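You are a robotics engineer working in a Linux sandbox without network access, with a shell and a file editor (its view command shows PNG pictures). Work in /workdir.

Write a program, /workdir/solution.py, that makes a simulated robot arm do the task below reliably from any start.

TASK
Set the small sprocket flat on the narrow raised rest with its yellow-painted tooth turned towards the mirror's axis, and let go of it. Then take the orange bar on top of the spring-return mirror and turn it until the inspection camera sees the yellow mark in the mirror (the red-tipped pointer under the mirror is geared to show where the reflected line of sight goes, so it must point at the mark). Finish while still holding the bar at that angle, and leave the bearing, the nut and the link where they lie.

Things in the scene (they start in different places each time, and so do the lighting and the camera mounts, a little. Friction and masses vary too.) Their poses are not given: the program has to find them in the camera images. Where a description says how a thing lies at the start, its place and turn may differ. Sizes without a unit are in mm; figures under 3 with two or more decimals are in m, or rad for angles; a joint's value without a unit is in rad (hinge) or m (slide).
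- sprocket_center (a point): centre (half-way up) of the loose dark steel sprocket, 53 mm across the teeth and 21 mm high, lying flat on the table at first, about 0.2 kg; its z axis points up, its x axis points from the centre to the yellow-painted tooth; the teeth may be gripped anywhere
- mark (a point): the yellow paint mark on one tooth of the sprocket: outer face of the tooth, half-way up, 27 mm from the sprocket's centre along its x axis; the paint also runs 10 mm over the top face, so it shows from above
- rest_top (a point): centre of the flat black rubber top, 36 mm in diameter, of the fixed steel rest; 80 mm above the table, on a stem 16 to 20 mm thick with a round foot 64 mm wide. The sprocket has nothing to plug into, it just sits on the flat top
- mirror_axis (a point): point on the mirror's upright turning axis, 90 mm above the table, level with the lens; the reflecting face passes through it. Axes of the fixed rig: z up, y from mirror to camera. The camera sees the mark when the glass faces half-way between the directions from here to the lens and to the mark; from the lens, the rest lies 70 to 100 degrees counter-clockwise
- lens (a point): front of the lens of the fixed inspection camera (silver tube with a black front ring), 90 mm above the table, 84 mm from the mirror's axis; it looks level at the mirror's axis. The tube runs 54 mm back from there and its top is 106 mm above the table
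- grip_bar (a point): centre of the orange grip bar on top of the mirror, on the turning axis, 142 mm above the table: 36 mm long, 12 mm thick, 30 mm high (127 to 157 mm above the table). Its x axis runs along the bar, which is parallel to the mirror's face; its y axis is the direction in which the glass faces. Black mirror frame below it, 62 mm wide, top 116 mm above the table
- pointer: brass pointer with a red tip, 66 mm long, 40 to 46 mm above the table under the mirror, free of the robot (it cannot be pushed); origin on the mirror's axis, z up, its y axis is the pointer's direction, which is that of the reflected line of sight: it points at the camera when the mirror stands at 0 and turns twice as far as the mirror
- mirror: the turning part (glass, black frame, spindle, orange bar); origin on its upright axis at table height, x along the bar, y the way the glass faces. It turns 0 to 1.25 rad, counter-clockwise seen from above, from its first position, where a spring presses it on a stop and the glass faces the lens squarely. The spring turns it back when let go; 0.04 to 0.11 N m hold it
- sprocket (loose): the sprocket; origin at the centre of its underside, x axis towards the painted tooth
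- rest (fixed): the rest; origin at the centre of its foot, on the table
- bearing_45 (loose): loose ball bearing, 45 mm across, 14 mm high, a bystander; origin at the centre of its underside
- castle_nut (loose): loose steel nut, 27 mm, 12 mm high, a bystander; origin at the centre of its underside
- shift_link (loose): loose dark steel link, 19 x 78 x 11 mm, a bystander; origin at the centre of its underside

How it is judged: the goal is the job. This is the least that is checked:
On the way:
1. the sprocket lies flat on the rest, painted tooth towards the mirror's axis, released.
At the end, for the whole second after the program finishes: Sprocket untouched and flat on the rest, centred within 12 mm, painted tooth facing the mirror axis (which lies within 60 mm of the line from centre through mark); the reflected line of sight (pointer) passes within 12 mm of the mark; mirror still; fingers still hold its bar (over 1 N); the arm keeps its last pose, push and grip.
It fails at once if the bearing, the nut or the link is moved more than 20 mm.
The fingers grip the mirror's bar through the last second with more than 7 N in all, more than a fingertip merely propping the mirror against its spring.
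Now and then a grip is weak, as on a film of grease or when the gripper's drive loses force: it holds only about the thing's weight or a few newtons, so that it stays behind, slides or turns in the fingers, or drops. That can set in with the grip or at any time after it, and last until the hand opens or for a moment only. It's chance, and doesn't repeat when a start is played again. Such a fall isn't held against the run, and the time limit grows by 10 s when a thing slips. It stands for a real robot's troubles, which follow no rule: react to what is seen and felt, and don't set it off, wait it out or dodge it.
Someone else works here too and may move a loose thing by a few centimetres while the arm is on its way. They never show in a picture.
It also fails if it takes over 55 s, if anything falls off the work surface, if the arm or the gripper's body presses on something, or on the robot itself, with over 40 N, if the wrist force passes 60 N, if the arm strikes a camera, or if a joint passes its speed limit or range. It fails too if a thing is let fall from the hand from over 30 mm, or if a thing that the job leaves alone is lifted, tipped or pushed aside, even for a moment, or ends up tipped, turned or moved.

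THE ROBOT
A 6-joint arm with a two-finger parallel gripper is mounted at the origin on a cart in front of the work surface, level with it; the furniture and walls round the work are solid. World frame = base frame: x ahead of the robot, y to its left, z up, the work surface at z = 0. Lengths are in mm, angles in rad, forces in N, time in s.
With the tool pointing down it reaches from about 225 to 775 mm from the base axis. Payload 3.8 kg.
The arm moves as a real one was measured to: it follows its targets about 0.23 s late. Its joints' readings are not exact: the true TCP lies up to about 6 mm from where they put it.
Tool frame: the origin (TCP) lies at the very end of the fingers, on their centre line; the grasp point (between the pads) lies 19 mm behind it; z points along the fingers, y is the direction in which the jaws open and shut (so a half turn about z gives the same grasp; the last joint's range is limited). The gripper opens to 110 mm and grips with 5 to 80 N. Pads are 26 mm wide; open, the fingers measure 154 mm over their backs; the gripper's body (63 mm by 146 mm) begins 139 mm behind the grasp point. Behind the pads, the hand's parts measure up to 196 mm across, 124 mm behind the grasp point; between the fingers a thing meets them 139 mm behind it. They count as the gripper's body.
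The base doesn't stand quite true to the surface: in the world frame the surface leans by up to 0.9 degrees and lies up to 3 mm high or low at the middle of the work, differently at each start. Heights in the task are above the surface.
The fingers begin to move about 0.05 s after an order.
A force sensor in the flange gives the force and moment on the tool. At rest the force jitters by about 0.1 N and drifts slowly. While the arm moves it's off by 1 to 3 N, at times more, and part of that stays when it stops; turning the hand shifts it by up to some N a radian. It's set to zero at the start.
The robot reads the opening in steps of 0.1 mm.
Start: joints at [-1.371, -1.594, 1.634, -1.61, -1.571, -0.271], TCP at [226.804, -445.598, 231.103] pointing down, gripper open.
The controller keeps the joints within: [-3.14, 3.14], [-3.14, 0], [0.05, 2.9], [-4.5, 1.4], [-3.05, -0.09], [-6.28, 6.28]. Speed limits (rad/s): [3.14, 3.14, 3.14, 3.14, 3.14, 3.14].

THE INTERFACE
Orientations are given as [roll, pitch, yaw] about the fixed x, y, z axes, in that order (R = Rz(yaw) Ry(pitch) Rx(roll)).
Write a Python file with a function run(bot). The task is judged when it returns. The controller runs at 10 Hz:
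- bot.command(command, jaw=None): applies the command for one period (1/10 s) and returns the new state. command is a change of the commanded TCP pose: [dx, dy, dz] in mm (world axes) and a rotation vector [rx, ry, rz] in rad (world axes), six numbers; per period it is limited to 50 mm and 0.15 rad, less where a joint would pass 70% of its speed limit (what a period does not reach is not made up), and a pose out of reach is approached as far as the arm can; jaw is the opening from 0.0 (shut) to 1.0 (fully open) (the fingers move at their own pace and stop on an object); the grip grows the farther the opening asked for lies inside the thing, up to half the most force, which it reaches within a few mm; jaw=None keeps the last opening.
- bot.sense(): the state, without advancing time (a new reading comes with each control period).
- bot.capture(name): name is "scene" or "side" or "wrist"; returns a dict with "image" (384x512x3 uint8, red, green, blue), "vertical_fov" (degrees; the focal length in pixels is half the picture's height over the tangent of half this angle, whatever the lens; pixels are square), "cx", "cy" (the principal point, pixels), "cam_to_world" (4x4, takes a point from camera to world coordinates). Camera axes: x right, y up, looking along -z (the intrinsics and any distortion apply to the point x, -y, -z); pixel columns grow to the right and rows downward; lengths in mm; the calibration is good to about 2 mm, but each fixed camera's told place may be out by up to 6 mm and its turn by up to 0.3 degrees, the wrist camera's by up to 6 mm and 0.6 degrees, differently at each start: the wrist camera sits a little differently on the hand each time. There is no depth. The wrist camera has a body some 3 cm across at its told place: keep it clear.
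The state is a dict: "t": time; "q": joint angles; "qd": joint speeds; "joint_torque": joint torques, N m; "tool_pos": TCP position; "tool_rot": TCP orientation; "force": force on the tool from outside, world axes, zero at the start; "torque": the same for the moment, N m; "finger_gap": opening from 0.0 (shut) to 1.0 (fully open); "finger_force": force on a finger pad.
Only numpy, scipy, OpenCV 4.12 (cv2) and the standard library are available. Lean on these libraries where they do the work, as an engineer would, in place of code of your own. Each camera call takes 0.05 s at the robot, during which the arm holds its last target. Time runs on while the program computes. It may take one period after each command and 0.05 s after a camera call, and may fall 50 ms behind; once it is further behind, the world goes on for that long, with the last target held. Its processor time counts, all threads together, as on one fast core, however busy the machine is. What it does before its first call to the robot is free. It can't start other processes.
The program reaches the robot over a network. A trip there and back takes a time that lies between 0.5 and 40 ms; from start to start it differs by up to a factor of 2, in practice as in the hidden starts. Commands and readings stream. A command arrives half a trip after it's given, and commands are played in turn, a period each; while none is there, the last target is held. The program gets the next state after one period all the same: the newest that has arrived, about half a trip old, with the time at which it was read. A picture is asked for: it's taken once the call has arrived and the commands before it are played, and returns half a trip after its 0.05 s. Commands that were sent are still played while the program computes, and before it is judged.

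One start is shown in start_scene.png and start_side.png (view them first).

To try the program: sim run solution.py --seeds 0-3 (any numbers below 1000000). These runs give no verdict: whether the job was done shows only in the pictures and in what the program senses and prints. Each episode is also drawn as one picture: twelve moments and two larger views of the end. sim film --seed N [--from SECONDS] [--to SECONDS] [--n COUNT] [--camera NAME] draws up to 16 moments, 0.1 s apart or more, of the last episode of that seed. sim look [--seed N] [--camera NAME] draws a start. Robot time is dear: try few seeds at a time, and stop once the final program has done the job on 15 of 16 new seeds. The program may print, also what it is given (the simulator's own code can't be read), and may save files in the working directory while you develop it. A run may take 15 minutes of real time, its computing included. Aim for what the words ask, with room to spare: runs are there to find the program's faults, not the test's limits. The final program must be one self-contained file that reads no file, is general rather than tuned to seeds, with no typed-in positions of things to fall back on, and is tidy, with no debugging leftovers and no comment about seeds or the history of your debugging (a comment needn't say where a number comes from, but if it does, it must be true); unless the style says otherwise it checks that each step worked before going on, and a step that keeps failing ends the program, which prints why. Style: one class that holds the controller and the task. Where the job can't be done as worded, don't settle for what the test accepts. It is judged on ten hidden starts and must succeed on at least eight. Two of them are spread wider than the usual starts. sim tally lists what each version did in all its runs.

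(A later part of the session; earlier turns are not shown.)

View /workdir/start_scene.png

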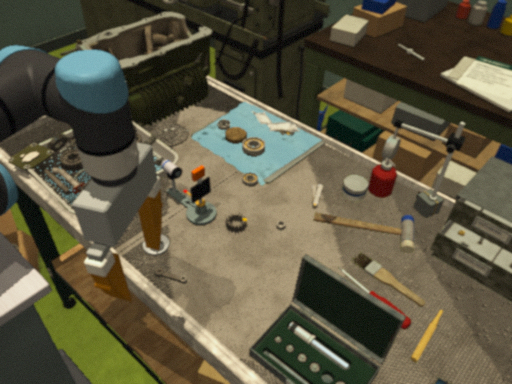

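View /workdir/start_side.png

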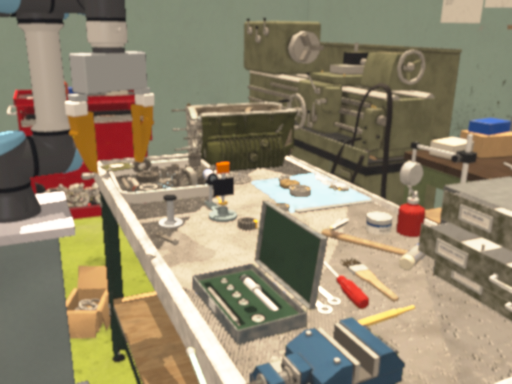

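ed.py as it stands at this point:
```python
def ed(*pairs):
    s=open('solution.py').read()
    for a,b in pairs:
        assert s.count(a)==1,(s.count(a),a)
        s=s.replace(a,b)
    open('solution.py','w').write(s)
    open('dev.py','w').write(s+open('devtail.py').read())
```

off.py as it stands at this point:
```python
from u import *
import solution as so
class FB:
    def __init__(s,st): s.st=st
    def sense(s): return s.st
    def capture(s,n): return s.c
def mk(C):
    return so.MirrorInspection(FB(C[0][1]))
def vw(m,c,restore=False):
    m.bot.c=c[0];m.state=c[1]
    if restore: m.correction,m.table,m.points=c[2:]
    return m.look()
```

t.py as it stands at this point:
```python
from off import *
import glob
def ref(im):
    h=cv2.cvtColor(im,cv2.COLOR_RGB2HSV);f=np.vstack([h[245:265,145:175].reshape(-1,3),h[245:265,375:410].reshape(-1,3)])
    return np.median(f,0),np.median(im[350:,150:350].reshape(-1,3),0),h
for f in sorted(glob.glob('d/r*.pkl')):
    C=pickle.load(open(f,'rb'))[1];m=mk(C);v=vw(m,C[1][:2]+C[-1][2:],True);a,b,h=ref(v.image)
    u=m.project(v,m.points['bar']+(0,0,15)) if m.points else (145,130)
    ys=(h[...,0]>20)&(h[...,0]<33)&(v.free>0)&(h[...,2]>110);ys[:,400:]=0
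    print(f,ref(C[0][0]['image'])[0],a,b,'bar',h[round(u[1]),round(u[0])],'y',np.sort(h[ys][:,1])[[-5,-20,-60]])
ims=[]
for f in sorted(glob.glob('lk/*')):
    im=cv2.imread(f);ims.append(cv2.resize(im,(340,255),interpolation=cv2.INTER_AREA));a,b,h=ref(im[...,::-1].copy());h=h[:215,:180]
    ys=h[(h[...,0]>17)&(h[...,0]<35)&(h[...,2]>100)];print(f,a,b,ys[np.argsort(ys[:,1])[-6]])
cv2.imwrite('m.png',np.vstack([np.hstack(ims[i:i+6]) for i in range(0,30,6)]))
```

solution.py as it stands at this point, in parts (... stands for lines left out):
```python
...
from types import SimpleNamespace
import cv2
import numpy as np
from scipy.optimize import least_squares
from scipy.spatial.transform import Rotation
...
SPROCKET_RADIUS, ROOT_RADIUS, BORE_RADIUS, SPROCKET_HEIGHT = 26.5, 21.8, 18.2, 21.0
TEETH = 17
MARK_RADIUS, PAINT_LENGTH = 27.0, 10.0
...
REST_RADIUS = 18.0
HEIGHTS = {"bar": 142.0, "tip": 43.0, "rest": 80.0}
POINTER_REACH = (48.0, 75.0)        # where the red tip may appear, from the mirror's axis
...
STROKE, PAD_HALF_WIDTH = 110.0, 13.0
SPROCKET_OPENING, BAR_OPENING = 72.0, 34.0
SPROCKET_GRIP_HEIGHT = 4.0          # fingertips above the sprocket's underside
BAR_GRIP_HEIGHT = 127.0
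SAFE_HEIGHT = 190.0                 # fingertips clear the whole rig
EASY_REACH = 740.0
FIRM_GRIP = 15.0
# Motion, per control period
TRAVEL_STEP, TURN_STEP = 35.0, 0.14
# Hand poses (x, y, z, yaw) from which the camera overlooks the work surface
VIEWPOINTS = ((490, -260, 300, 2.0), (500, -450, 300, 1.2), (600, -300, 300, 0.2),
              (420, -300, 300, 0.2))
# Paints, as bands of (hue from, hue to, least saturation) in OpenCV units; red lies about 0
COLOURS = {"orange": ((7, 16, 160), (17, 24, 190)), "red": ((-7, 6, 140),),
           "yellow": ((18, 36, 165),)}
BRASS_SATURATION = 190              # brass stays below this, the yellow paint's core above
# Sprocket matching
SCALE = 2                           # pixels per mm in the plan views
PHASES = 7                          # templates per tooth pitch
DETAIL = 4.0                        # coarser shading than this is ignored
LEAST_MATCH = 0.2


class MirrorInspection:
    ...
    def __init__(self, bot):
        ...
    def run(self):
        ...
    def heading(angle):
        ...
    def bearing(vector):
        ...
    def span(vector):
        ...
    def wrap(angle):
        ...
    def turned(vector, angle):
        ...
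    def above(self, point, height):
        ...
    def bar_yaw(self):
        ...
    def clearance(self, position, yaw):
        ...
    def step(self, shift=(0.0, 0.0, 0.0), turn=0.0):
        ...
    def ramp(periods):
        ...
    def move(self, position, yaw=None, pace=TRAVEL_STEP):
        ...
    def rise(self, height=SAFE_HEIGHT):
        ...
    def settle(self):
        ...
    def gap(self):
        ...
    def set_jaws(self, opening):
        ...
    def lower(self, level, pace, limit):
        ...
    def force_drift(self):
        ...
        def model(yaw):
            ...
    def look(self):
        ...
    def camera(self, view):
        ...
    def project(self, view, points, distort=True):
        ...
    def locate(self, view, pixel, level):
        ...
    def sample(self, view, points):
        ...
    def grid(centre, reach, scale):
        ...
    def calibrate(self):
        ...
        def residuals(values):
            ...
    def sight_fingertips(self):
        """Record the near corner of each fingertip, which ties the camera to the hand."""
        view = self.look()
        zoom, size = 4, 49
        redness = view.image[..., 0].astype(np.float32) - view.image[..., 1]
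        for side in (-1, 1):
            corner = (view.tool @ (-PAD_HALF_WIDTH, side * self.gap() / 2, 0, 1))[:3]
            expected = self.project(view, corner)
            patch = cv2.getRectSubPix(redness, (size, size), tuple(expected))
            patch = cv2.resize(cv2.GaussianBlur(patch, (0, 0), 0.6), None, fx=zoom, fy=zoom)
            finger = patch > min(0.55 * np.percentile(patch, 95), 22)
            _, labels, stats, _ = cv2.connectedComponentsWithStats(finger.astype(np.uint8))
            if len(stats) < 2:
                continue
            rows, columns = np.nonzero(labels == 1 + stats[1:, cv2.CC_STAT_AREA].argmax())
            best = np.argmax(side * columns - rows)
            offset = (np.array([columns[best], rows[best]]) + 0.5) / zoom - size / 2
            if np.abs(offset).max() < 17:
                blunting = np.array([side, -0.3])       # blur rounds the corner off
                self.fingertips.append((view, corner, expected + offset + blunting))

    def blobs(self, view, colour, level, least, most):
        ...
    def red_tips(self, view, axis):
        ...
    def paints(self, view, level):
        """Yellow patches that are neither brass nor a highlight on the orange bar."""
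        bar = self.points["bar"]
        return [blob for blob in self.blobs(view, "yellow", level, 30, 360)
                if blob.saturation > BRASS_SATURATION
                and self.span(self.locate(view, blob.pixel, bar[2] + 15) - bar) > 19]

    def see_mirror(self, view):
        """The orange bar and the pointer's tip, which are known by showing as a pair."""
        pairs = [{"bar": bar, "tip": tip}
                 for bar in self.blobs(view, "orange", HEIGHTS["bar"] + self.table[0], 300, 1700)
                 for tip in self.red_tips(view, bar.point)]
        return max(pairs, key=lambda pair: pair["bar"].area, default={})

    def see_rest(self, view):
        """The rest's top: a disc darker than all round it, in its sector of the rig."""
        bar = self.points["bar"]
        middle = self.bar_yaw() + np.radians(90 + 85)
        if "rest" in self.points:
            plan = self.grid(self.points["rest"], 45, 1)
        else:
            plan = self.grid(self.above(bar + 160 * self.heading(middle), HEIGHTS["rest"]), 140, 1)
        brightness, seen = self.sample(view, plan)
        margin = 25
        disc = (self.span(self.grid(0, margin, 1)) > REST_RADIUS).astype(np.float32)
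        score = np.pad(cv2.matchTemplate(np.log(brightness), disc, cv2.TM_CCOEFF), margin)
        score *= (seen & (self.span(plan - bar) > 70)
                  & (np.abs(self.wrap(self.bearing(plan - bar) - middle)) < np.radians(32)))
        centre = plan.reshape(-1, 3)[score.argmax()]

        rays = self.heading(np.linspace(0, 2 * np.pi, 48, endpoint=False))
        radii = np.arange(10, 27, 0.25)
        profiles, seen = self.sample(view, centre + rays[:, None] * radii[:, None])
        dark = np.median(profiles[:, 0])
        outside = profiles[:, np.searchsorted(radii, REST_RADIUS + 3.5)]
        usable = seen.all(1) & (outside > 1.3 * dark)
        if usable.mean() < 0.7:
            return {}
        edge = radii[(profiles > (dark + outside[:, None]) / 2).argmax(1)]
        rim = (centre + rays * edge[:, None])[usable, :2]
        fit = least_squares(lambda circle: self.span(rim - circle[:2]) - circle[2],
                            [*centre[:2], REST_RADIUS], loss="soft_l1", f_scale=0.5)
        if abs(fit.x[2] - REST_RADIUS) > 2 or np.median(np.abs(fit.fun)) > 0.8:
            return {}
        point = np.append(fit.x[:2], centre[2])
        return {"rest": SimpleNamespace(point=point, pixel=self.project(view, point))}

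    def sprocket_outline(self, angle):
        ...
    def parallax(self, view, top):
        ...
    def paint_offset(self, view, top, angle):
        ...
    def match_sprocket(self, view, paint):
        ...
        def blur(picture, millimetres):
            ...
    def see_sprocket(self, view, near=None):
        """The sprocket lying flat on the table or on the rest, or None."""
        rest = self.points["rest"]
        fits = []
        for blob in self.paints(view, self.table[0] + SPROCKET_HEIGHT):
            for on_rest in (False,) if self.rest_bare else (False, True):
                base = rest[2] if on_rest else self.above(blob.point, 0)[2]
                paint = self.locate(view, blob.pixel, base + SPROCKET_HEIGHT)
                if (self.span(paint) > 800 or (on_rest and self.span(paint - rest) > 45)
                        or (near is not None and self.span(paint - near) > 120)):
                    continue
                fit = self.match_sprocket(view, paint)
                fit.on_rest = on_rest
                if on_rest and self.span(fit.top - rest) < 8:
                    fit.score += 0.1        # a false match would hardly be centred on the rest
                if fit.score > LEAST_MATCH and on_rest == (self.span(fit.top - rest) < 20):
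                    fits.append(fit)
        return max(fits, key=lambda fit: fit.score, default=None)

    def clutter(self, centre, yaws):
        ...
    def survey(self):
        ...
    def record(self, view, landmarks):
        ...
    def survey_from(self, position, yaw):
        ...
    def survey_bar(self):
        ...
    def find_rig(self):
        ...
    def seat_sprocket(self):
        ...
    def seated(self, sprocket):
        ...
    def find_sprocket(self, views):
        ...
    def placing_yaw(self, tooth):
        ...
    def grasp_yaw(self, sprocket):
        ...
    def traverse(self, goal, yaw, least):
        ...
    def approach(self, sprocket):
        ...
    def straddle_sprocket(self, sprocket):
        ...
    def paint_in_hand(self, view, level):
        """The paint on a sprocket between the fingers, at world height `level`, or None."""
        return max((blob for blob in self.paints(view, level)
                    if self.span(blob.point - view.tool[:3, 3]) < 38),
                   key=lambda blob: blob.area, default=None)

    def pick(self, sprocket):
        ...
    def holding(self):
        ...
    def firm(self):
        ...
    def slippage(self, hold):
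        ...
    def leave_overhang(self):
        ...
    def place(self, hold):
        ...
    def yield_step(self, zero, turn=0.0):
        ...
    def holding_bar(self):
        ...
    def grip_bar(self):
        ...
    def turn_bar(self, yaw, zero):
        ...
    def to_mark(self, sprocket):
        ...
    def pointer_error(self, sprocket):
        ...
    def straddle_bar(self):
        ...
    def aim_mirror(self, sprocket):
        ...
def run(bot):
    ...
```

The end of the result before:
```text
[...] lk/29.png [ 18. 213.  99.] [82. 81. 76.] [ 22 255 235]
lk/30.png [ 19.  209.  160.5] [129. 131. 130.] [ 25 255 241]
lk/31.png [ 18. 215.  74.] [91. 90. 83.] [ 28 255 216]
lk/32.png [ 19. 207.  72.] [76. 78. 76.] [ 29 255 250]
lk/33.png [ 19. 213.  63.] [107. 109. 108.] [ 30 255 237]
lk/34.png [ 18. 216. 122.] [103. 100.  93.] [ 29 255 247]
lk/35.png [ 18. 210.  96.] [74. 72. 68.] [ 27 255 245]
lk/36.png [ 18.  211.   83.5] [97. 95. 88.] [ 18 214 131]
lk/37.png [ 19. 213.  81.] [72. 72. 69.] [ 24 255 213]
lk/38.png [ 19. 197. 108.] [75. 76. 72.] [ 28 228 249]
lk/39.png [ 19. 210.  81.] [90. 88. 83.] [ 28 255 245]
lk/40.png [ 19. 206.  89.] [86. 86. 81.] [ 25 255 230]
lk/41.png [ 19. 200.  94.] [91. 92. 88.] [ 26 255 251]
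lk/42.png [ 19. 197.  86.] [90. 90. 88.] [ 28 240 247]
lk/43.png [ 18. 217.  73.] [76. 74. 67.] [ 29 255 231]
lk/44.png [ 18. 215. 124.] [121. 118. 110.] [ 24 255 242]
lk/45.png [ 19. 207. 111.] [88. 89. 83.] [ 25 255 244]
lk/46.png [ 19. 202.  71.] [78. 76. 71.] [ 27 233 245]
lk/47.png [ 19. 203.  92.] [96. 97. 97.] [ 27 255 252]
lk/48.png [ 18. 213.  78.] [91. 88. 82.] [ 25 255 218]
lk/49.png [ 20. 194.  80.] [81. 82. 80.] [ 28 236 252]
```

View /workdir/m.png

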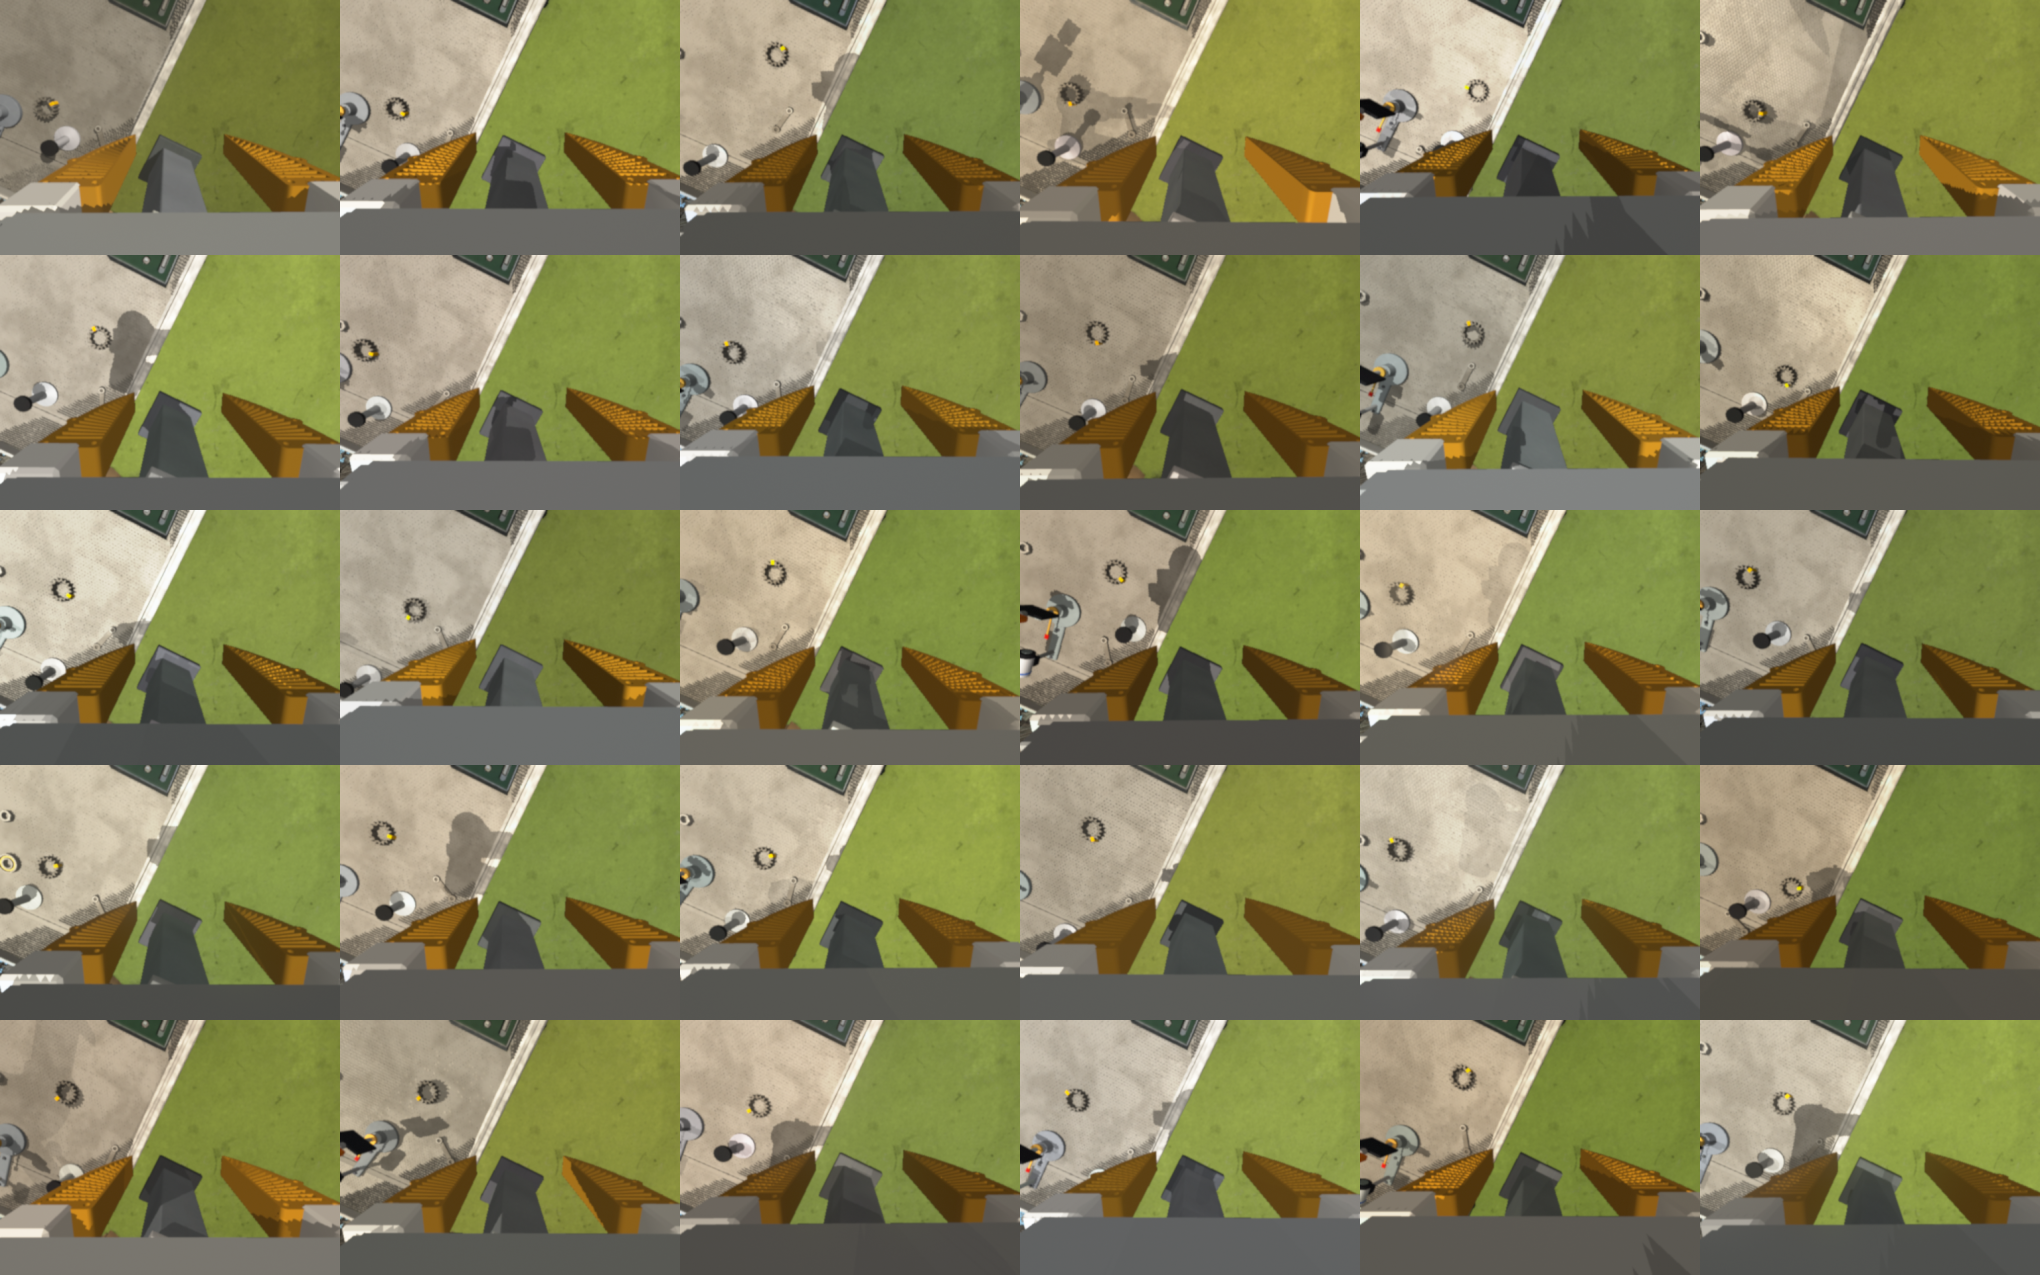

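```bash
cd /workdir; python3 - <<'E'
from ed import ed
s=open('solution.py').read()
def between(a,b): return s[s.index(a):s.index(b)]
ed((between("COLOURS = {","# Sprocket matching"),'''COLOURS = {"orange": ((7, 16, 145), (17, 18, 160), (19, 25, 190)),
           "orange in glare": ((7, 18, 115), (19, 25, 140)),
           "red": ((-7, 6, 125),),
           "yellow": ((17, 36, 140),)}
PAINT_SATURATION = 205              # the yellow paint is mostly above this, brass well below
'''),
(between("        \"\"\"Yellow patches that are neither","    def see_rest"),'''        """Yellow patches of the paint's size, other than highlights on the orange bar."""
        bar = self.points["bar"]
        return [blob for blob in self.blobs(view, "yellow", level, 30, 400)
                if self.span(self.locate(view, blob.pixel, bar[2] + 15) - bar) > 19]

    def see_mirror(self, view):
        """The orange bar and the pointer's tip, which are known by showing as a pair."""
        for colour in ("orange", "orange in glare"):
            pairs = [{"bar": bar, "tip": tip}
                     for bar in self.blobs(view, colour, HEIGHTS["bar"] + self.table[0], 390, 1700)
                     for tip in self.red_tips(view, bar.point)]
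            if pairs:
                return max(pairs, key=lambda pair: pair["bar"].saturation)
        return {}

'''),
("""                fit.on_rest = on_rest
""","""                fit.on_rest = on_rest
                fit.score -= max(PAINT_SATURATION - blob.saturation, 0) / 300
"""),
("""                   key=lambda blob: blob.area, default=None)""","""                   key=lambda blob: blob.saturation, default=None)"""),
("""        redness = view.image[..., 0].astype(np.float32) - view.image[..., 1]
""","""        red, green, _ = cv2.split(view.image.astype(np.float32))
        redness = (red - green) / (red + 1)
"""),
("finger = patch > min(0.55 * np.percentile(patch, 95), 22)","finger = patch > 0.14"),
)
E
cat > t.py <<'E'
from off import *
import glob
C=pickle.load(open('d/r47695.pkl','rb'))[1];ims=[]
for im in [C[0][0]['image']]+[cv2.imread(f)[...,::-1].copy() for f in sorted(glob.glob('lk/*'))[:29]]:
    m=mk(C);m.bot.c=dict(C[0][0],image=im);m.sight_fingertips();print(len(m.fingertips),round(m.fingertips[0][2][0]-m.fingertips[-1][2][0],1),end='; ')
    for _,_,p in m.fingertips[::-1]:
        q=cv2.resize(cv2.getRectSubPix(im,(21,21),tuple(p)),None,fx=7,fy=7)[...,::-1].copy();cv2.circle(q,(73,73),2,(255,0,0),-1);ims.append(q)
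while len(ims)%10: ims.append(0*q)
cv2.imwrite('m.png',np.vstack([np.hstack(ims[i:i+10]) for i in range(0,len(ims),10)]))
for f in sorted(glob.glob('d/r*.pkl')):
    C=pickle.load(open(f,'rb'))[1];m=mk(C);print('\n',f);vw(m,C[0]);m.sight_fingertips()
    for i,c in enumerate(C[1:]):
        v=vw(m,c);a=m.see_mirror(v);r={}
        if i<4: m.record(v,a);r=m.see_rest(v);m.record(v,r);m.calibrate()
        m.rest_bare=i<6;s=m.see_sprocket(v)
        print([round(b.area) for b in a.values()],'R'*len(r),len(m.paints(v,22)),s and f"{s.top[0]:.0f},{s.top[1]:.0f} {s.score:.2f}",end=' | ')
E
python3 t.py
```

View /workdir/m.png

```text
2 133.2; 2 132.9; 2 133.4; 2 132.4; 2 134.7; 2 132.9; 2 132.2; 2 133.2; 2 132.2; 2 132.7; 2 133.9; 2 131.7; 2 133.7; 2 134.9; 2 133.4; 2 132.9; 2 130.2; 2 132.2; 2 130.7; 2 134.4; 2 133.4; 2 130.4; 2 135.9; 2 133.7; 2 133.7; 2 134.4; 2 130.7; 2 134.4; 2 130.9; 2 132.2; 
 d/r13734.pkl
[637, 89] R 2 444,-492 0.71 | [574, 89] R 2 None | [] R 2 442,-492 0.74 | [] R 1 443,-494 0.73 | []  1 443,-490 0.68 | []  1 442,-490 0.67 | []  1 444,-484 0.37 | []  1 536,-208 0.25 | [473, 82]  3 524,-206 0.68 | []  2 524,-206 0.60 | 
 d/r19532.pkl
[561, 109] R 2 451,-515 0.72 | [] R 3 None | [] R 2 448,-515 0.75 | []  1 446,-516 0.60 | []  1 445,-516 0.58 | []  1 440,-519 0.28 | []  2 457,-320 0.27 | []  1 449,-321 0.63 | [544, 104]  4 445,-322 0.67 | []  3 444,-322 0.52 | 
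 d/r21440.pkl
[542, 89] R 2 450,-525 0.66 | [622, 117] R 1 None | [690, 84]  2 435,-503 0.47 | [] R 0 None | []  1 434,-505 0.43 | []  1 433,-505 0.38 | []  1 438,-502 0.29 | []  1 None | [570, 92]  3 381,-339 0.42 | []  2 381,-339 0.30 | []  2 381,-339 0.31 | []  2 381,-339 0.30 | []  2 381,-339 0.30 | 
 d/r42059.pkl
[589, 101] R 3 473,-417 0.70 | [603, 113] R 0 None | [697, 118] R 2 472,-416 0.72 | [] R 1 483,-404 0.70 | []  1 483,-405 0.63 | []  1 483,-405 0.60 | []  1 488,-409 0.51 | []  1 496,-283 0.21 | [558, 115]  3 484,-285 0.68 | []  2 483,-285 0.62 | 
 d/r47695.pkl
[620, 118] R 4 583,-397 0.58 | [] R 2 581,-398 0.76 | [] R 2 579,-398 0.52 | []  1 577,-397 0.52 | []  1 576,-396 0.47 | []  1 574,-387 0.33 | []  1 None | []  1 494,-224 0.57 | [567, 116]  3 491,-221 0.69 | []  3 491,-220 0.60 | []  3 491,-220 0.59 | 
 d/r48688.pkl
[613, 74] R 3 560,-397 0.38 | [578, 86] R 1 559,-396 0.67 | [701, 75] R 2 552,-404 0.20 | [] R 0 None | []  2 575,-406 0.42 | []  1 576,-406 0.50 | []  1 576,-406 0.47 | []  1 568,-403 0.50 | []  2 None | [501, 95]  3 491,-214 0.71 | []  1 491,-214 0.60 | []  1 491,-214 0.60 | 
 d/r63079.pkl
[496, 73] R 53 490,-485 0.72 | [620, 82] R 17 None | [680, 81]  2 488,-483 0.68 | [] R 18 None | []  1 487,-484 0.64 | []  1 486,-484 0.59 | []  2 485,-477 0.46 | []  17 434,-335 0.33 | [531, 85]  3 422,-338 0.75 | []  2 421,-338 0.59 | []  3 421,-338 0.58 | 
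 d/r65085.pkl
[443, 74] R 33 567,-346 0.43 | [] R 54 566,-343 0.55 | [437, 68] R 2 566,-344 0.34 | [] R 7 568,-344 0.61 | 
 d/r69913.pkl
[559, 92] R 16 423,-347 0.68 | [635, 103] R 3 None | [719, 89]  2 425,-347 0.66 | [] R 23 424,-347 0.62 | []  1 423,-349 0.52 | []  1 422,-349 0.53 | []  1 416,-350 0.36 | []  37 454,-229 0.26 | [512, 103]  3 446,-220 0.65 | []  2 445,-219 0.57 | []  2 445,-219 0.57 | 
 d/r88433.pkl
[633, 90] R 3 562,-355 0.61 | [619, 99] R 0 None | [] R 2 561,-355 0.53 | [] R 0 None | []  1 561,-357 0.64 | []  1 560,-357 0.56 | []  1 557,-363 0.47 | []  1 512,-208 0.21 | [519, 103]  3 501,-208 0.69 | []  2 500,-208 0.59 | []  2 500,-207 0.59 | 
 d/r93897.pkl
[506, 95] R 2 465,-498 0.73 | [632, 99] R 1 None | [754, 93]  2 462,-495 0.62 | [] R 0 None | []  1 461,-497 0.52 | []  1 461,-496 0.51 | []  1 453,-497 0.40 | []  1 404,-297 0.21 | [537, 95]  4 390,-295 0.66 | []  2 391,-295 0.48 |
```

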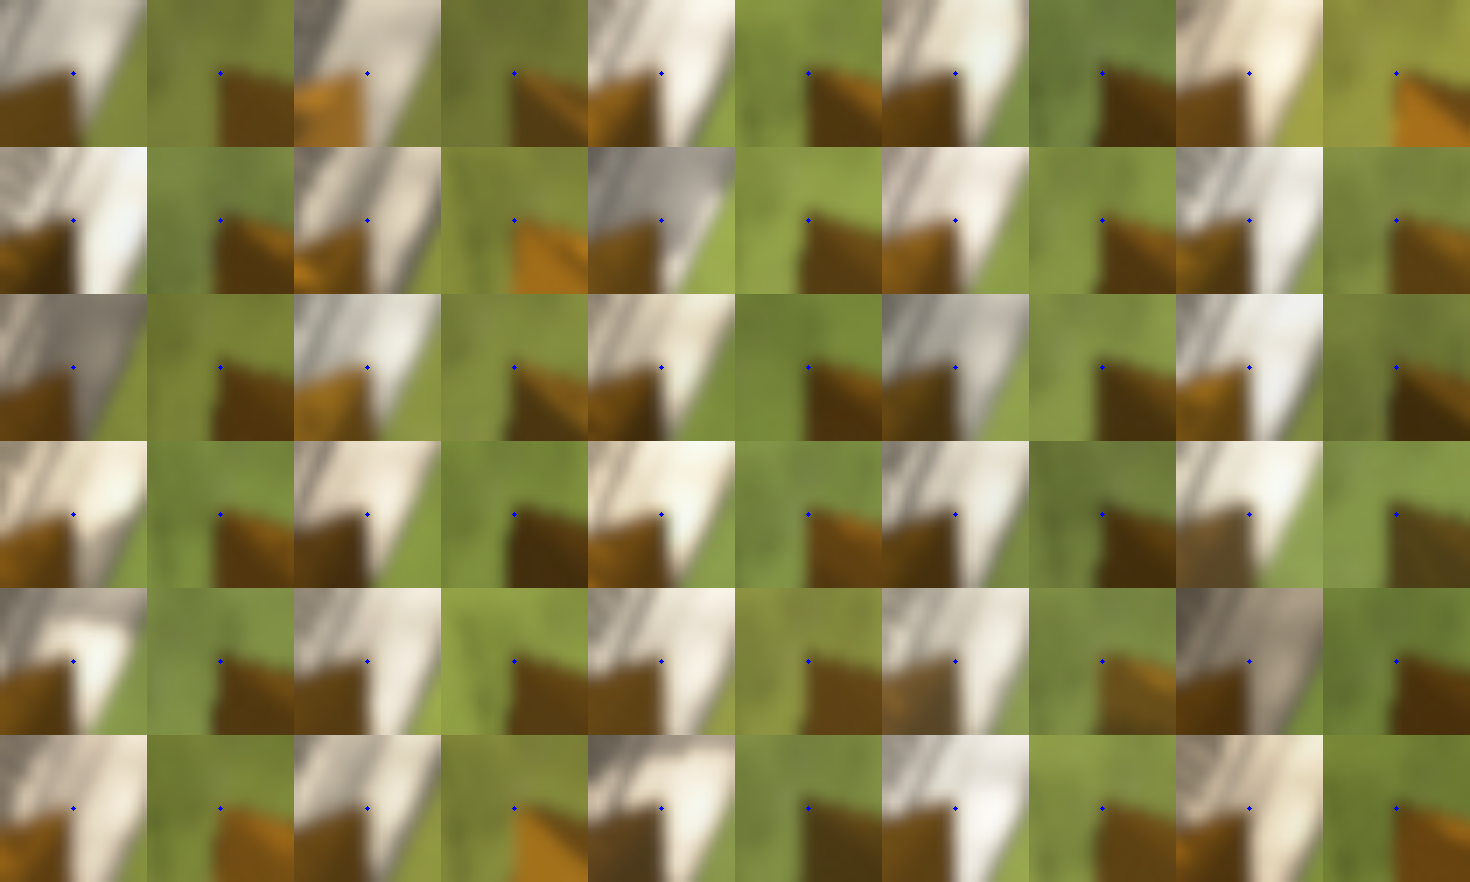

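```bash
cd /workdir; python3 - <<'E'
from ed import ed
ed(("[side, -0.3])       #","[1.6 * side, -0.8])     #"),("(17, 36, 140)","(17, 33, 140)"),
('''"""Yellow patches of the paint's size, other than highlights on the orange bar."""''','''"""The most vivid yellow patches of the paint's size, other than highlights on the bar."""'''),
("""        return [blob for blob in self.blobs(view, "yellow", level, 30, 400)
                if self.span(self.locate(view, blob.pixel, bar[2] + 15) - bar) > 19]
""","""        patches = [blob for blob in self.blobs(view, "yellow", level, 30, 400)
                   if self.span(self.locate(view, blob.pixel, bar[2] + 15) - bar) > 19]
        return sorted(patches, key=lambda blob: -blob.saturation)[:3]
"""),
("""        return max((blob for blob in self.paints(view, level)
                    if self.span(blob.point - view.tool[:3, 3]) < 38),
                   key=lambda blob: blob.saturation, default=None)""","""        return next((blob for blob in self.paints(view, level)
                     if self.span(blob.point - view.tool[:3, 3]) < 38), None)"""))
E
cat > r.sh <<'E'
sim run dev.py --seeds $1 >o.txt; cat o.txt >> all.txt; awk '/calibrate/{l=$0;next}/Done|Stopped/{print l;l=""}{print}' o.txt | grep -v -e 'sprocket None' -e 'lower False 0.0' -e drawn -e printed
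E
sh r.sh 3; sh r.sh 9; sh r.sh 11-18
```

```text
seed 3: ran (27.29 s, 0.35 s of it while the program computed)
  peaks (forces smoothed over 0.04 s; joint_speed as a share of its limit): {'wrist_N': 17.78, 'joint_speed': 0.43}; upsets: ['sprocket was moved 25 mm at 4.2 s']
    7.0 see_sprocket [ 433.66 -504.63   19.8 ] 0.69 0.50
    7.0 see_sprocket [ 446.03 -527.11   20.09] 0.69 0.70
    9.3 see_sprocket [ 433.5  -505.43   19.75] 0.69 0.45
    11.9 lower True 7.0
    13.2 slippage 0.05 gap 48.7 ff 40.0 tooth 0.09 ahead -0.6
    15.3 slippage 3.39 gap 46.1 ff 40.0 tooth 0.09 ahead -0.6
    The sprocket has slid in the hand: feeling for the rest from higher up.
    17.9 lower True 15.1
    20.4 see_sprocket [ 380.92 -338.84   96.75] 6.18 0.42
    Sprocket on the rest: 1.3 mm off centre, tooth 1 degrees off the mirror's axis.
    25.0 pointer_error 0.06030732806371519 [  0.    -0.12 -16.37] [ 0.79 -2.99 -1.48] ff 41.0 gap 9.8
    25.8 pointer_error -0.00596638420640172 [  0.    -0.19 -16.37] [ 0.81 -2.59 -1.38] ff 41.0 gap 9.8
    20.4 calibrate [-0.73 -0.49 -4.1   0.24 -0.2  -0.37 -0.78] [0.04 0.18] [ 0.85  1.2  -0.11] [ 551.01 -359.65  144.22  556.67 -299.02   43.91  381.96 -339.58   75.75] n=11+2 max=0.53
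    Done: holding the bar, the pointer passes 0.9 mm from the mark.
    d/r21440.pkl
1 run
seed 9: ran (28.45 s, 0.61 s of it while the program computed)
  peaks (forces smoothed over 0.04 s; joint_speed as a share of its limit): {'wrist_N': 17.79, 'joint_speed': 0.54}; upsets: ['sprocket was moved 22 mm at 6.6 s']
    6.9 see_sprocket [ 546.09 -353.14   22.55] 3.91 0.29
    6.9 see_sprocket [ 564.64 -343.49   22.76] 3.85 0.35
    6.9 see_sprocket [ 565.31 -342.83   22.77] 3.85 0.73
    6.9 see_sprocket [ 564.18 -342.9    22.76] 3.85 0.41
    10.2 see_sprocket [ 546.64 -356.03   22.56] 3.85 0.67
    The sprocket is not where it was: following it.
    11.2 see_sprocket [ 546.47 -356.2    22.56] 3.85 0.64
    13.6 lower True 9.3
    14.9 slippage 0.03 gap 48.7 ff 40.0 tooth -0.28 ahead -1.3
    18.0 slippage 0.15 gap 48.7 ff 40.0 tooth -0.28 ahead -1.3
    19.9 lower True 10.6
    22.4 see_sprocket [ 515.4  -221.18  101.48] 6.07 0.68
    Sprocket on the rest: 1.1 mm off centre, tooth 2 degrees off the mirror's axis.
    27.0 pointer_error -0.013557199798864605 [ -0.    -0.55 -16.81] [ 0.7  -2.88 -0.23] ff 40.5 gap 9.9
    22.4 calibrate [-2.49  0.67 -4.68 -0.19  0.12 -0.25 -0.08] [0.26 0.25] [ 4.28  0.71 -0.38] [ 662.34 -259.2   148.09  660.51 -200.04   46.6   515.1  -222.21   80.48] n=12+2 max=0.63
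    Done: holding the bar, the pointer passes 1.7 mm from the mark.
    d/r65085.pkl
1 run
seed 11: ran (28.43 s, 0.49 s of it while the program computed)
  peaks (forces smoothed over 0.04 s; joint_speed as a share of its limit): {'wrist_N': 14.64, 'joint_speed': 0.5}
    7.2 see_sprocket [ 546.1  -334.54   21.15] 3.91 0.32
    7.2 see_sprocket [ 546.25 -334.18   21.15] 3.91 0.58
    10.4 see_sprocket [ 546.03 -336.16   21.16] 3.91 0.54
    12.9 lower True 8.0
    14.3 slippage 0.00 gap 48.7 ff 40.0 tooth 0.09 ahead -0.4
    17.1 slippage 0.67 gap 47.2 ff 36.6 tooth 0.09 ahead -0.4
    19.0 lower True 10.2
    21.6 see_sprocket [ 482.94 -196.56   98.64] 5.76 0.64
    Sprocket on the rest: 1.6 mm off centre, tooth 0 degrees off the mirror's axis.
    26.1 pointer_error 0.04018042011647971 [ -0.    -0.13 -16.38] [-1.16 -1.81  1.16] ff 40.7 gap 9.8
    27.0 pointer_error -0.004292487293291458 [ -0.    -0.13 -16.38] [-1.2  -1.88  0.59] ff 40.7 gap 9.8
    21.6 calibrate [-0.76  3.17  1.87  0.16  0.5  -0.12 -0.57] [0.11 0.05] [ 1.92  0.82 -0.44] [ 634.15 -283.93  145.31  652.17 -226.42   44.72  483.95 -197.8    77.64] n=12+2 max=0.54
    Done: holding the bar, the pointer passes 0.6 mm from the mark.
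    d/r6226.pkl
seed 12: ran (29.3 s, 0.47 s of it while the program computed)
  peaks (forces smoothed over 0.04 s; joint_speed as a share of its limit): {'wrist_N': 13.34, 'joint_speed': 0.56}
    7.2 see_sprocket [ 562.57 -449.27   24.28] 3.48 0.74
    7.2 see_sprocket [ 560.51 -447.02   24.26] 3.48 0.80
    7.2 see_sprocket [ 560.63 -446.34   24.26] 3.48 0.75
    10.8 see_sprocket [ 559.97 -447.86   24.26] 3.48 0.66
    13.1 lower True 10.4
    14.4 slippage 0.10 gap 48.7 ff 40.0 tooth -0.09 ahead -2.1
    17.8 slippage 0.23 gap 48.7 ff 40.0 tooth -0.09 ahead -2.1
    19.7 lower True 10.4
    22.3 see_sprocket [ 504.86 -152.62  101.58] 6.07 0.69
    Sprocket on the rest: 0.3 mm off centre, tooth 1 degrees off the mirror's axis.
    27.0 pointer_error 0.030636143753973055 [  0.    -0.07 -16.54] [ 0.09 -3.21 -0.23] ff 42.1 gap 10.0
    27.8 pointer_error -0.002376432123821992 [  0.    -0.14 -16.54] [ 0.01 -2.99 -0.17] ff 42.1 gap 10.0
    22.3 calibrate [-0.44 -0.64 -4.44 -0.01 -0.2  -0.19 -0.37] [0.03 0.16] [ 6.18  1.18 -0.49] [ 661.68 -183.89  149.72  677.12 -126.17   49.08  505.1  -152.84   80.58] n=11+2 max=0.54
    Done: holding the bar, the pointer passes 0.3 mm from the mark.
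    d/r81841.pkl
seed 13: ran (31.79 s, 0.49 s of it while the program computed)
  peaks (forces smoothed over 0.04 s; joint_speed as a share of its limit): {'wrist_N': 20.32, 'joint_speed': 0.52}; upsets: ['sprocket was moved 32 mm at 3.9 s']
    7.1 see_sprocket [ 577.42 -382.25   26.25] 3.64 0.38
    7.1 see_sprocket [ 594.53 -355.08   26.29] 3.70 0.76
    7.1 see_sprocket [ 594.9  -355.74   26.29] 3.70 0.63
    10.7 see_sprocket [ 578.27 -383.29   26.25] 3.70 0.74
    The sprocket is not where it was: following it.
    12.2 see_sprocket [ 578.11 -384.09   26.25] 3.70 0.57
    14.7 lower True 6.5
    16.1 slippage 0.03 gap 48.7 ff 40.0 tooth -0.28 ahead -0.6
    19.4 slippage 0.50 gap 48.7 ff 40.0 tooth -0.28 ahead -0.6
    22.3 lower True 10.6
    24.9 see_sprocket [ 438.21 -210.37  103.85] 5.97 0.58
    Sprocket on the rest: 0.5 mm off centre, tooth 1 degrees off the mirror's axis.
    29.5 pointer_error 0.02593519851764281 [  0.    -0.11 -16.13] [ 0.91 -3.06 -1.35] ff 40.8 gap 10.2
    30.3 pointer_error -0.001757920044939354 [  0.    -0.18 -16.13] [ 0.48 -2.74 -1.1 ] ff 40.8 gap 10.2
    24.9 calibrate [-2.43  1.07 -4.09 -0.21  0.35 -0.16  0.92] [0.07 0.08] [ 4.67  0.39 -0.12] [ 584.32 -262.13  147.8   595.65 -202.76   47.52  437.73 -210.25   82.85] n=11+2 max=0.52
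    Done: holding the bar, the pointer passes 0.2 mm from the mark.
    d/r91682.pkl
seed 14: ran (28.21 s, 0.48 s of it while the program computed)
  peaks (forces smoothed over 0.04 s; joint_speed as a share of its limit): {'wrist_N': 17.4, 'joint_speed': 0.48}
    6.9 see_sprocket [ 420.35 -331.03   20.13] 2.27 0.48
    6.9 see_sprocket [ 418.59 -331.54   20.14] 2.27 0.60
    6.9 see_sprocket [ 419.42 -331.58   20.14] 2.27 0.51
    9.6 see_sprocket [ 419.61 -332.02   20.13] 2.27 0.68
    11.9 lower True 10.2
    13.3 slippage 0.00 gap 48.7 ff 40.0 tooth 1.20 ahead 0.0
    16.4 slippage 0.00 gap 48.7 ff 40.0 tooth 1.20 ahead 0.0
    18.2 lower True 10.7
    21.3 see_sprocket [ 477.05 -266.54  101.26] 6.23 0.67
    Sprocket on the rest: 1.9 mm off centre, tooth 1 degrees off the mirror's axis.
    25.9 pointer_error 0.025178199012028557 [  0.    -0.15 -16.32] [ 0.4  -1.87 -1.25] ff 40.0 gap 10.4
    26.7 pointer_error 0.0005132334522515158 [  0.    -0.15 -16.32] [ 0.73 -2.3  -1.27] ff 40.0 gap 10.4
    21.3 calibrate [-2.35  2.31 -2.68  0.01 -0.23 -0.37 -0.94] [0.09 0.16] [ 3.29  0.43 -0.17] [ 627.56 -276.98  146.61  625.95 -217.24   45.99  478.07 -268.15   80.26] n=12+2 max=0.49
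    Done: holding the bar, the pointer passes 0.1 mm from the mark.
    d/r74426.pkl
seed 15: ran (28.38 s, 0.43 s of it while the program computed)
  peaks (forces smoothed over 0.04 s; joint_speed as a share of its limit): {'wrist_N': 20.36, 'joint_speed': 0.5}
    7.0 see_sprocket [ 416.95 -405.63   23.43] 1.48 0.59
    7.0 see_sprocket [ 415.25 -404.01   23.4 ] 1.48 0.40
    7.0 see_sprocket [ 416.79 -405.54   23.42] 1.53 0.60
    10.1 see_sprocket [ 415.87 -408.27   23.43] 1.53 0.59
    12.8 lower True 4.4
    14.2 slippage 0.02 gap 48.7 ff 40.0 tooth -0.04 ahead -0.5
    16.9 slippage 0.31 gap 48.7 ff 40.0 tooth -0.04 ahead -0.5
    18.7 lower True 11.3
    21.3 see_sprocket [ 365.39 -235.95   98.85] 6.07 0.55
    Sprocket on the rest: 0.5 mm off centre, tooth 1 degrees off the mirror's axis.
    26.1 pointer_error 0.052139912848581105 [  0.    -1.   -16.99] [-0.39 -3.17 -0.65] ff 40.0 gap 10.2
    26.9 pointer_error -0.0018435684802708963 [  0.    -1.1  -16.99] [-0.22 -2.57 -0.52] ff 40.0 gap 10.2
    21.3 calibrate [ 5.04 -1.15 -4.8   0.53 -0.14 -0.25  1.2 ] [0.09 0.08] [ 1.28  0.85 -0.03] [ 505.11 -262.3   145.28  518.36 -202.34   44.36  365.19 -236.41   77.85] n=11+2 max=2.82
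    Done: holding the bar, the pointer passes 0.2 mm from the mark.
    d/r99174.pkl
seed 16: ran (26.55 s, 0.47 s of it while the program computed)
  peaks (forces smoothed over 0.04 s; joint_speed as a share of its limit): {'wrist_N': 24.11, 'joint_speed': 0.51}; upsets: ['sprocket was moved 20 mm at 5.5 s']
    6.8 see_sprocket [ 499.7  -330.2    22.34] 4.75 0.71
    6.8 see_sprocket [ 478.49 -324.45   22.18] 4.75 0.70
    6.8 see_sprocket [ 479.59 -326.     22.18] 4.75 0.46
    9.8 see_sprocket [ 499.71 -330.87   22.34] 4.75 0.54
    12.0 lower True 11.9
    13.3 slippage 0.06 gap 48.7 ff 40.1 tooth 0.09 ahead -1.6
    15.9 slippage 0.30 gap 48.7 ff 40.1 tooth 0.09 ahead -1.6
    17.8 lower True 10.5
    20.4 see_sprocket [ 517.78 -246.27  104.08] 0.00 0.67
    Sprocket on the rest: 0.6 mm off centre, tooth 0 degrees off the mirror's axis.
    25.1 pointer_error 0.004431934981224295 [  0.     0.   -15.83] [-1.62  2.55  1.28] ff 40.0 gap 10.4
    20.4 calibrate [ 0.37  3.18 -4.62  0.24  0.1  -0.12 -1.8 ] [-0.02  0.03] [ 5.94  0.32 -0.24] [ 667.65 -245.57  148.78  666.14 -185.88   48.72  518.33 -246.54   83.08] n=10+2 max=0.84
    Done: holding the bar, the pointer passes 0.5 mm from the mark.
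    d/r83237.pkl
seed 17: ran (27.49 s, 0.54 s of it while the program computed)
  peaks (forces smoothed over 0.04 s; joint_speed as a share of its limit): {'wrist_N': 16.55, 'joint_speed': 0.48}
    6.9 see_sprocket [ 450.82 -463.47   22.18] 1.64 0.68
    6.9 see_sprocket [ 449.83 -461.91   22.19] 1.64 0.71
    6.9 see_sprocket [ 450.05 -463.8    22.19] 1.64 0.72
    9.7 see_sprocket [ 450.62 -462.35   22.19] 1.64 0.60
    12.0 lower True 9.2
    13.4 slippage 0.05 gap 48.7 ff 40.0 tooth 0.65 ahead -0.6
    16.3 slippage 0.20 gap 48.7 ff 40.0 tooth 0.65 ahead -0.6
    18.0 lower True 11.3
    20.5 see_sprocket [ 461.47 -286.73  102.78] 6.12 0.67
    Sprocket on the rest: 1.5 mm off centre, tooth 2 degrees off the mirror's axis.
    25.2 pointer_error 0.06764564783672933 [  0.     0.66 -15.6 ] [-1.25  5.32  1.49] ff 40.0 gap 10.4
    26.0 pointer_error -0.0003114682749374431 [  0.    0.9 -15.6] [-1.35  3.52  1.05] ff 40.0 gap 10.4
    20.5 calibrate [ 0.2  -2.42 -5.71 -0.03  0.11  0.12 -0.85] [-0.11 -0.08] [ 4.18  0.46 -0.16] [ 627.27 -319.03  146.78  637.27 -257.39   47.3   462.84 -287.28   81.78] n=10+2 max=0.97
    Done: holding the bar, the pointer passes 0.0 mm from the mark.
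    d/r59522.pkl
seed 18: ran (30.81 s, 0.4 s of it while the program computed)
  peaks (forces smoothed over 0.04 s; joint_speed as a share of its limit): {'wrist_N': 12.2, 'joint_speed': 0.59}; upsets: ['sprocket was moved 35 mm at 8.0 s']
    7.1 see_sprocket [ 596.51 -324.19   27.89] 3.91 0.26
    10.5 see_sprocket [ 624.14 -306.98   28.54] 4.17 0.39
    The sprocket is not where it was: following it.
    12.0 see_sprocket [ 623.92 -306.47   28.55] 4.17 0.43
    14.6 lower True 6.7
    15.9 slippage 0.24 gap 48.7 ff 40.0 tooth 0.28 ahead -1.1
    19.0 slippage 0.53 gap 48.7 ff 40.0 tooth 0.28 ahead -1.1
    21.1 lower True 10.3
    23.7 see_sprocket [ 496.44 -171.24  103.81] 6.18 0.63
    Sprocket on the rest: 0.8 mm off centre, tooth 2 degrees off the mirror's axis.
    28.5 pointer_error 0.05670247997685163 [  0.     0.   -16.57] [ 0.77 -1.51 -0.85] ff 40.5 gap 10.2
    29.3 pointer_error -0.0019706751068429007 [  0.     0.   -16.57] [ 0.73 -1.38 -0.7 ] ff 40.5 gap 10.2
    23.7 calibrate [-1.98  3.64 -3.85  0.09 -0.07 -0.06 -0.75] [0.02 0.03] [8.14 1.34 0.02] [ 655.59 -192.97  151.71  667.44 -132.87   51.75  497.2  -171.52   82.81] n=12+2 max=0.62
    Done: holding the bar, the pointer passes 0.3 mm from the mark.
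    d/r29626.pkl
8 run
```

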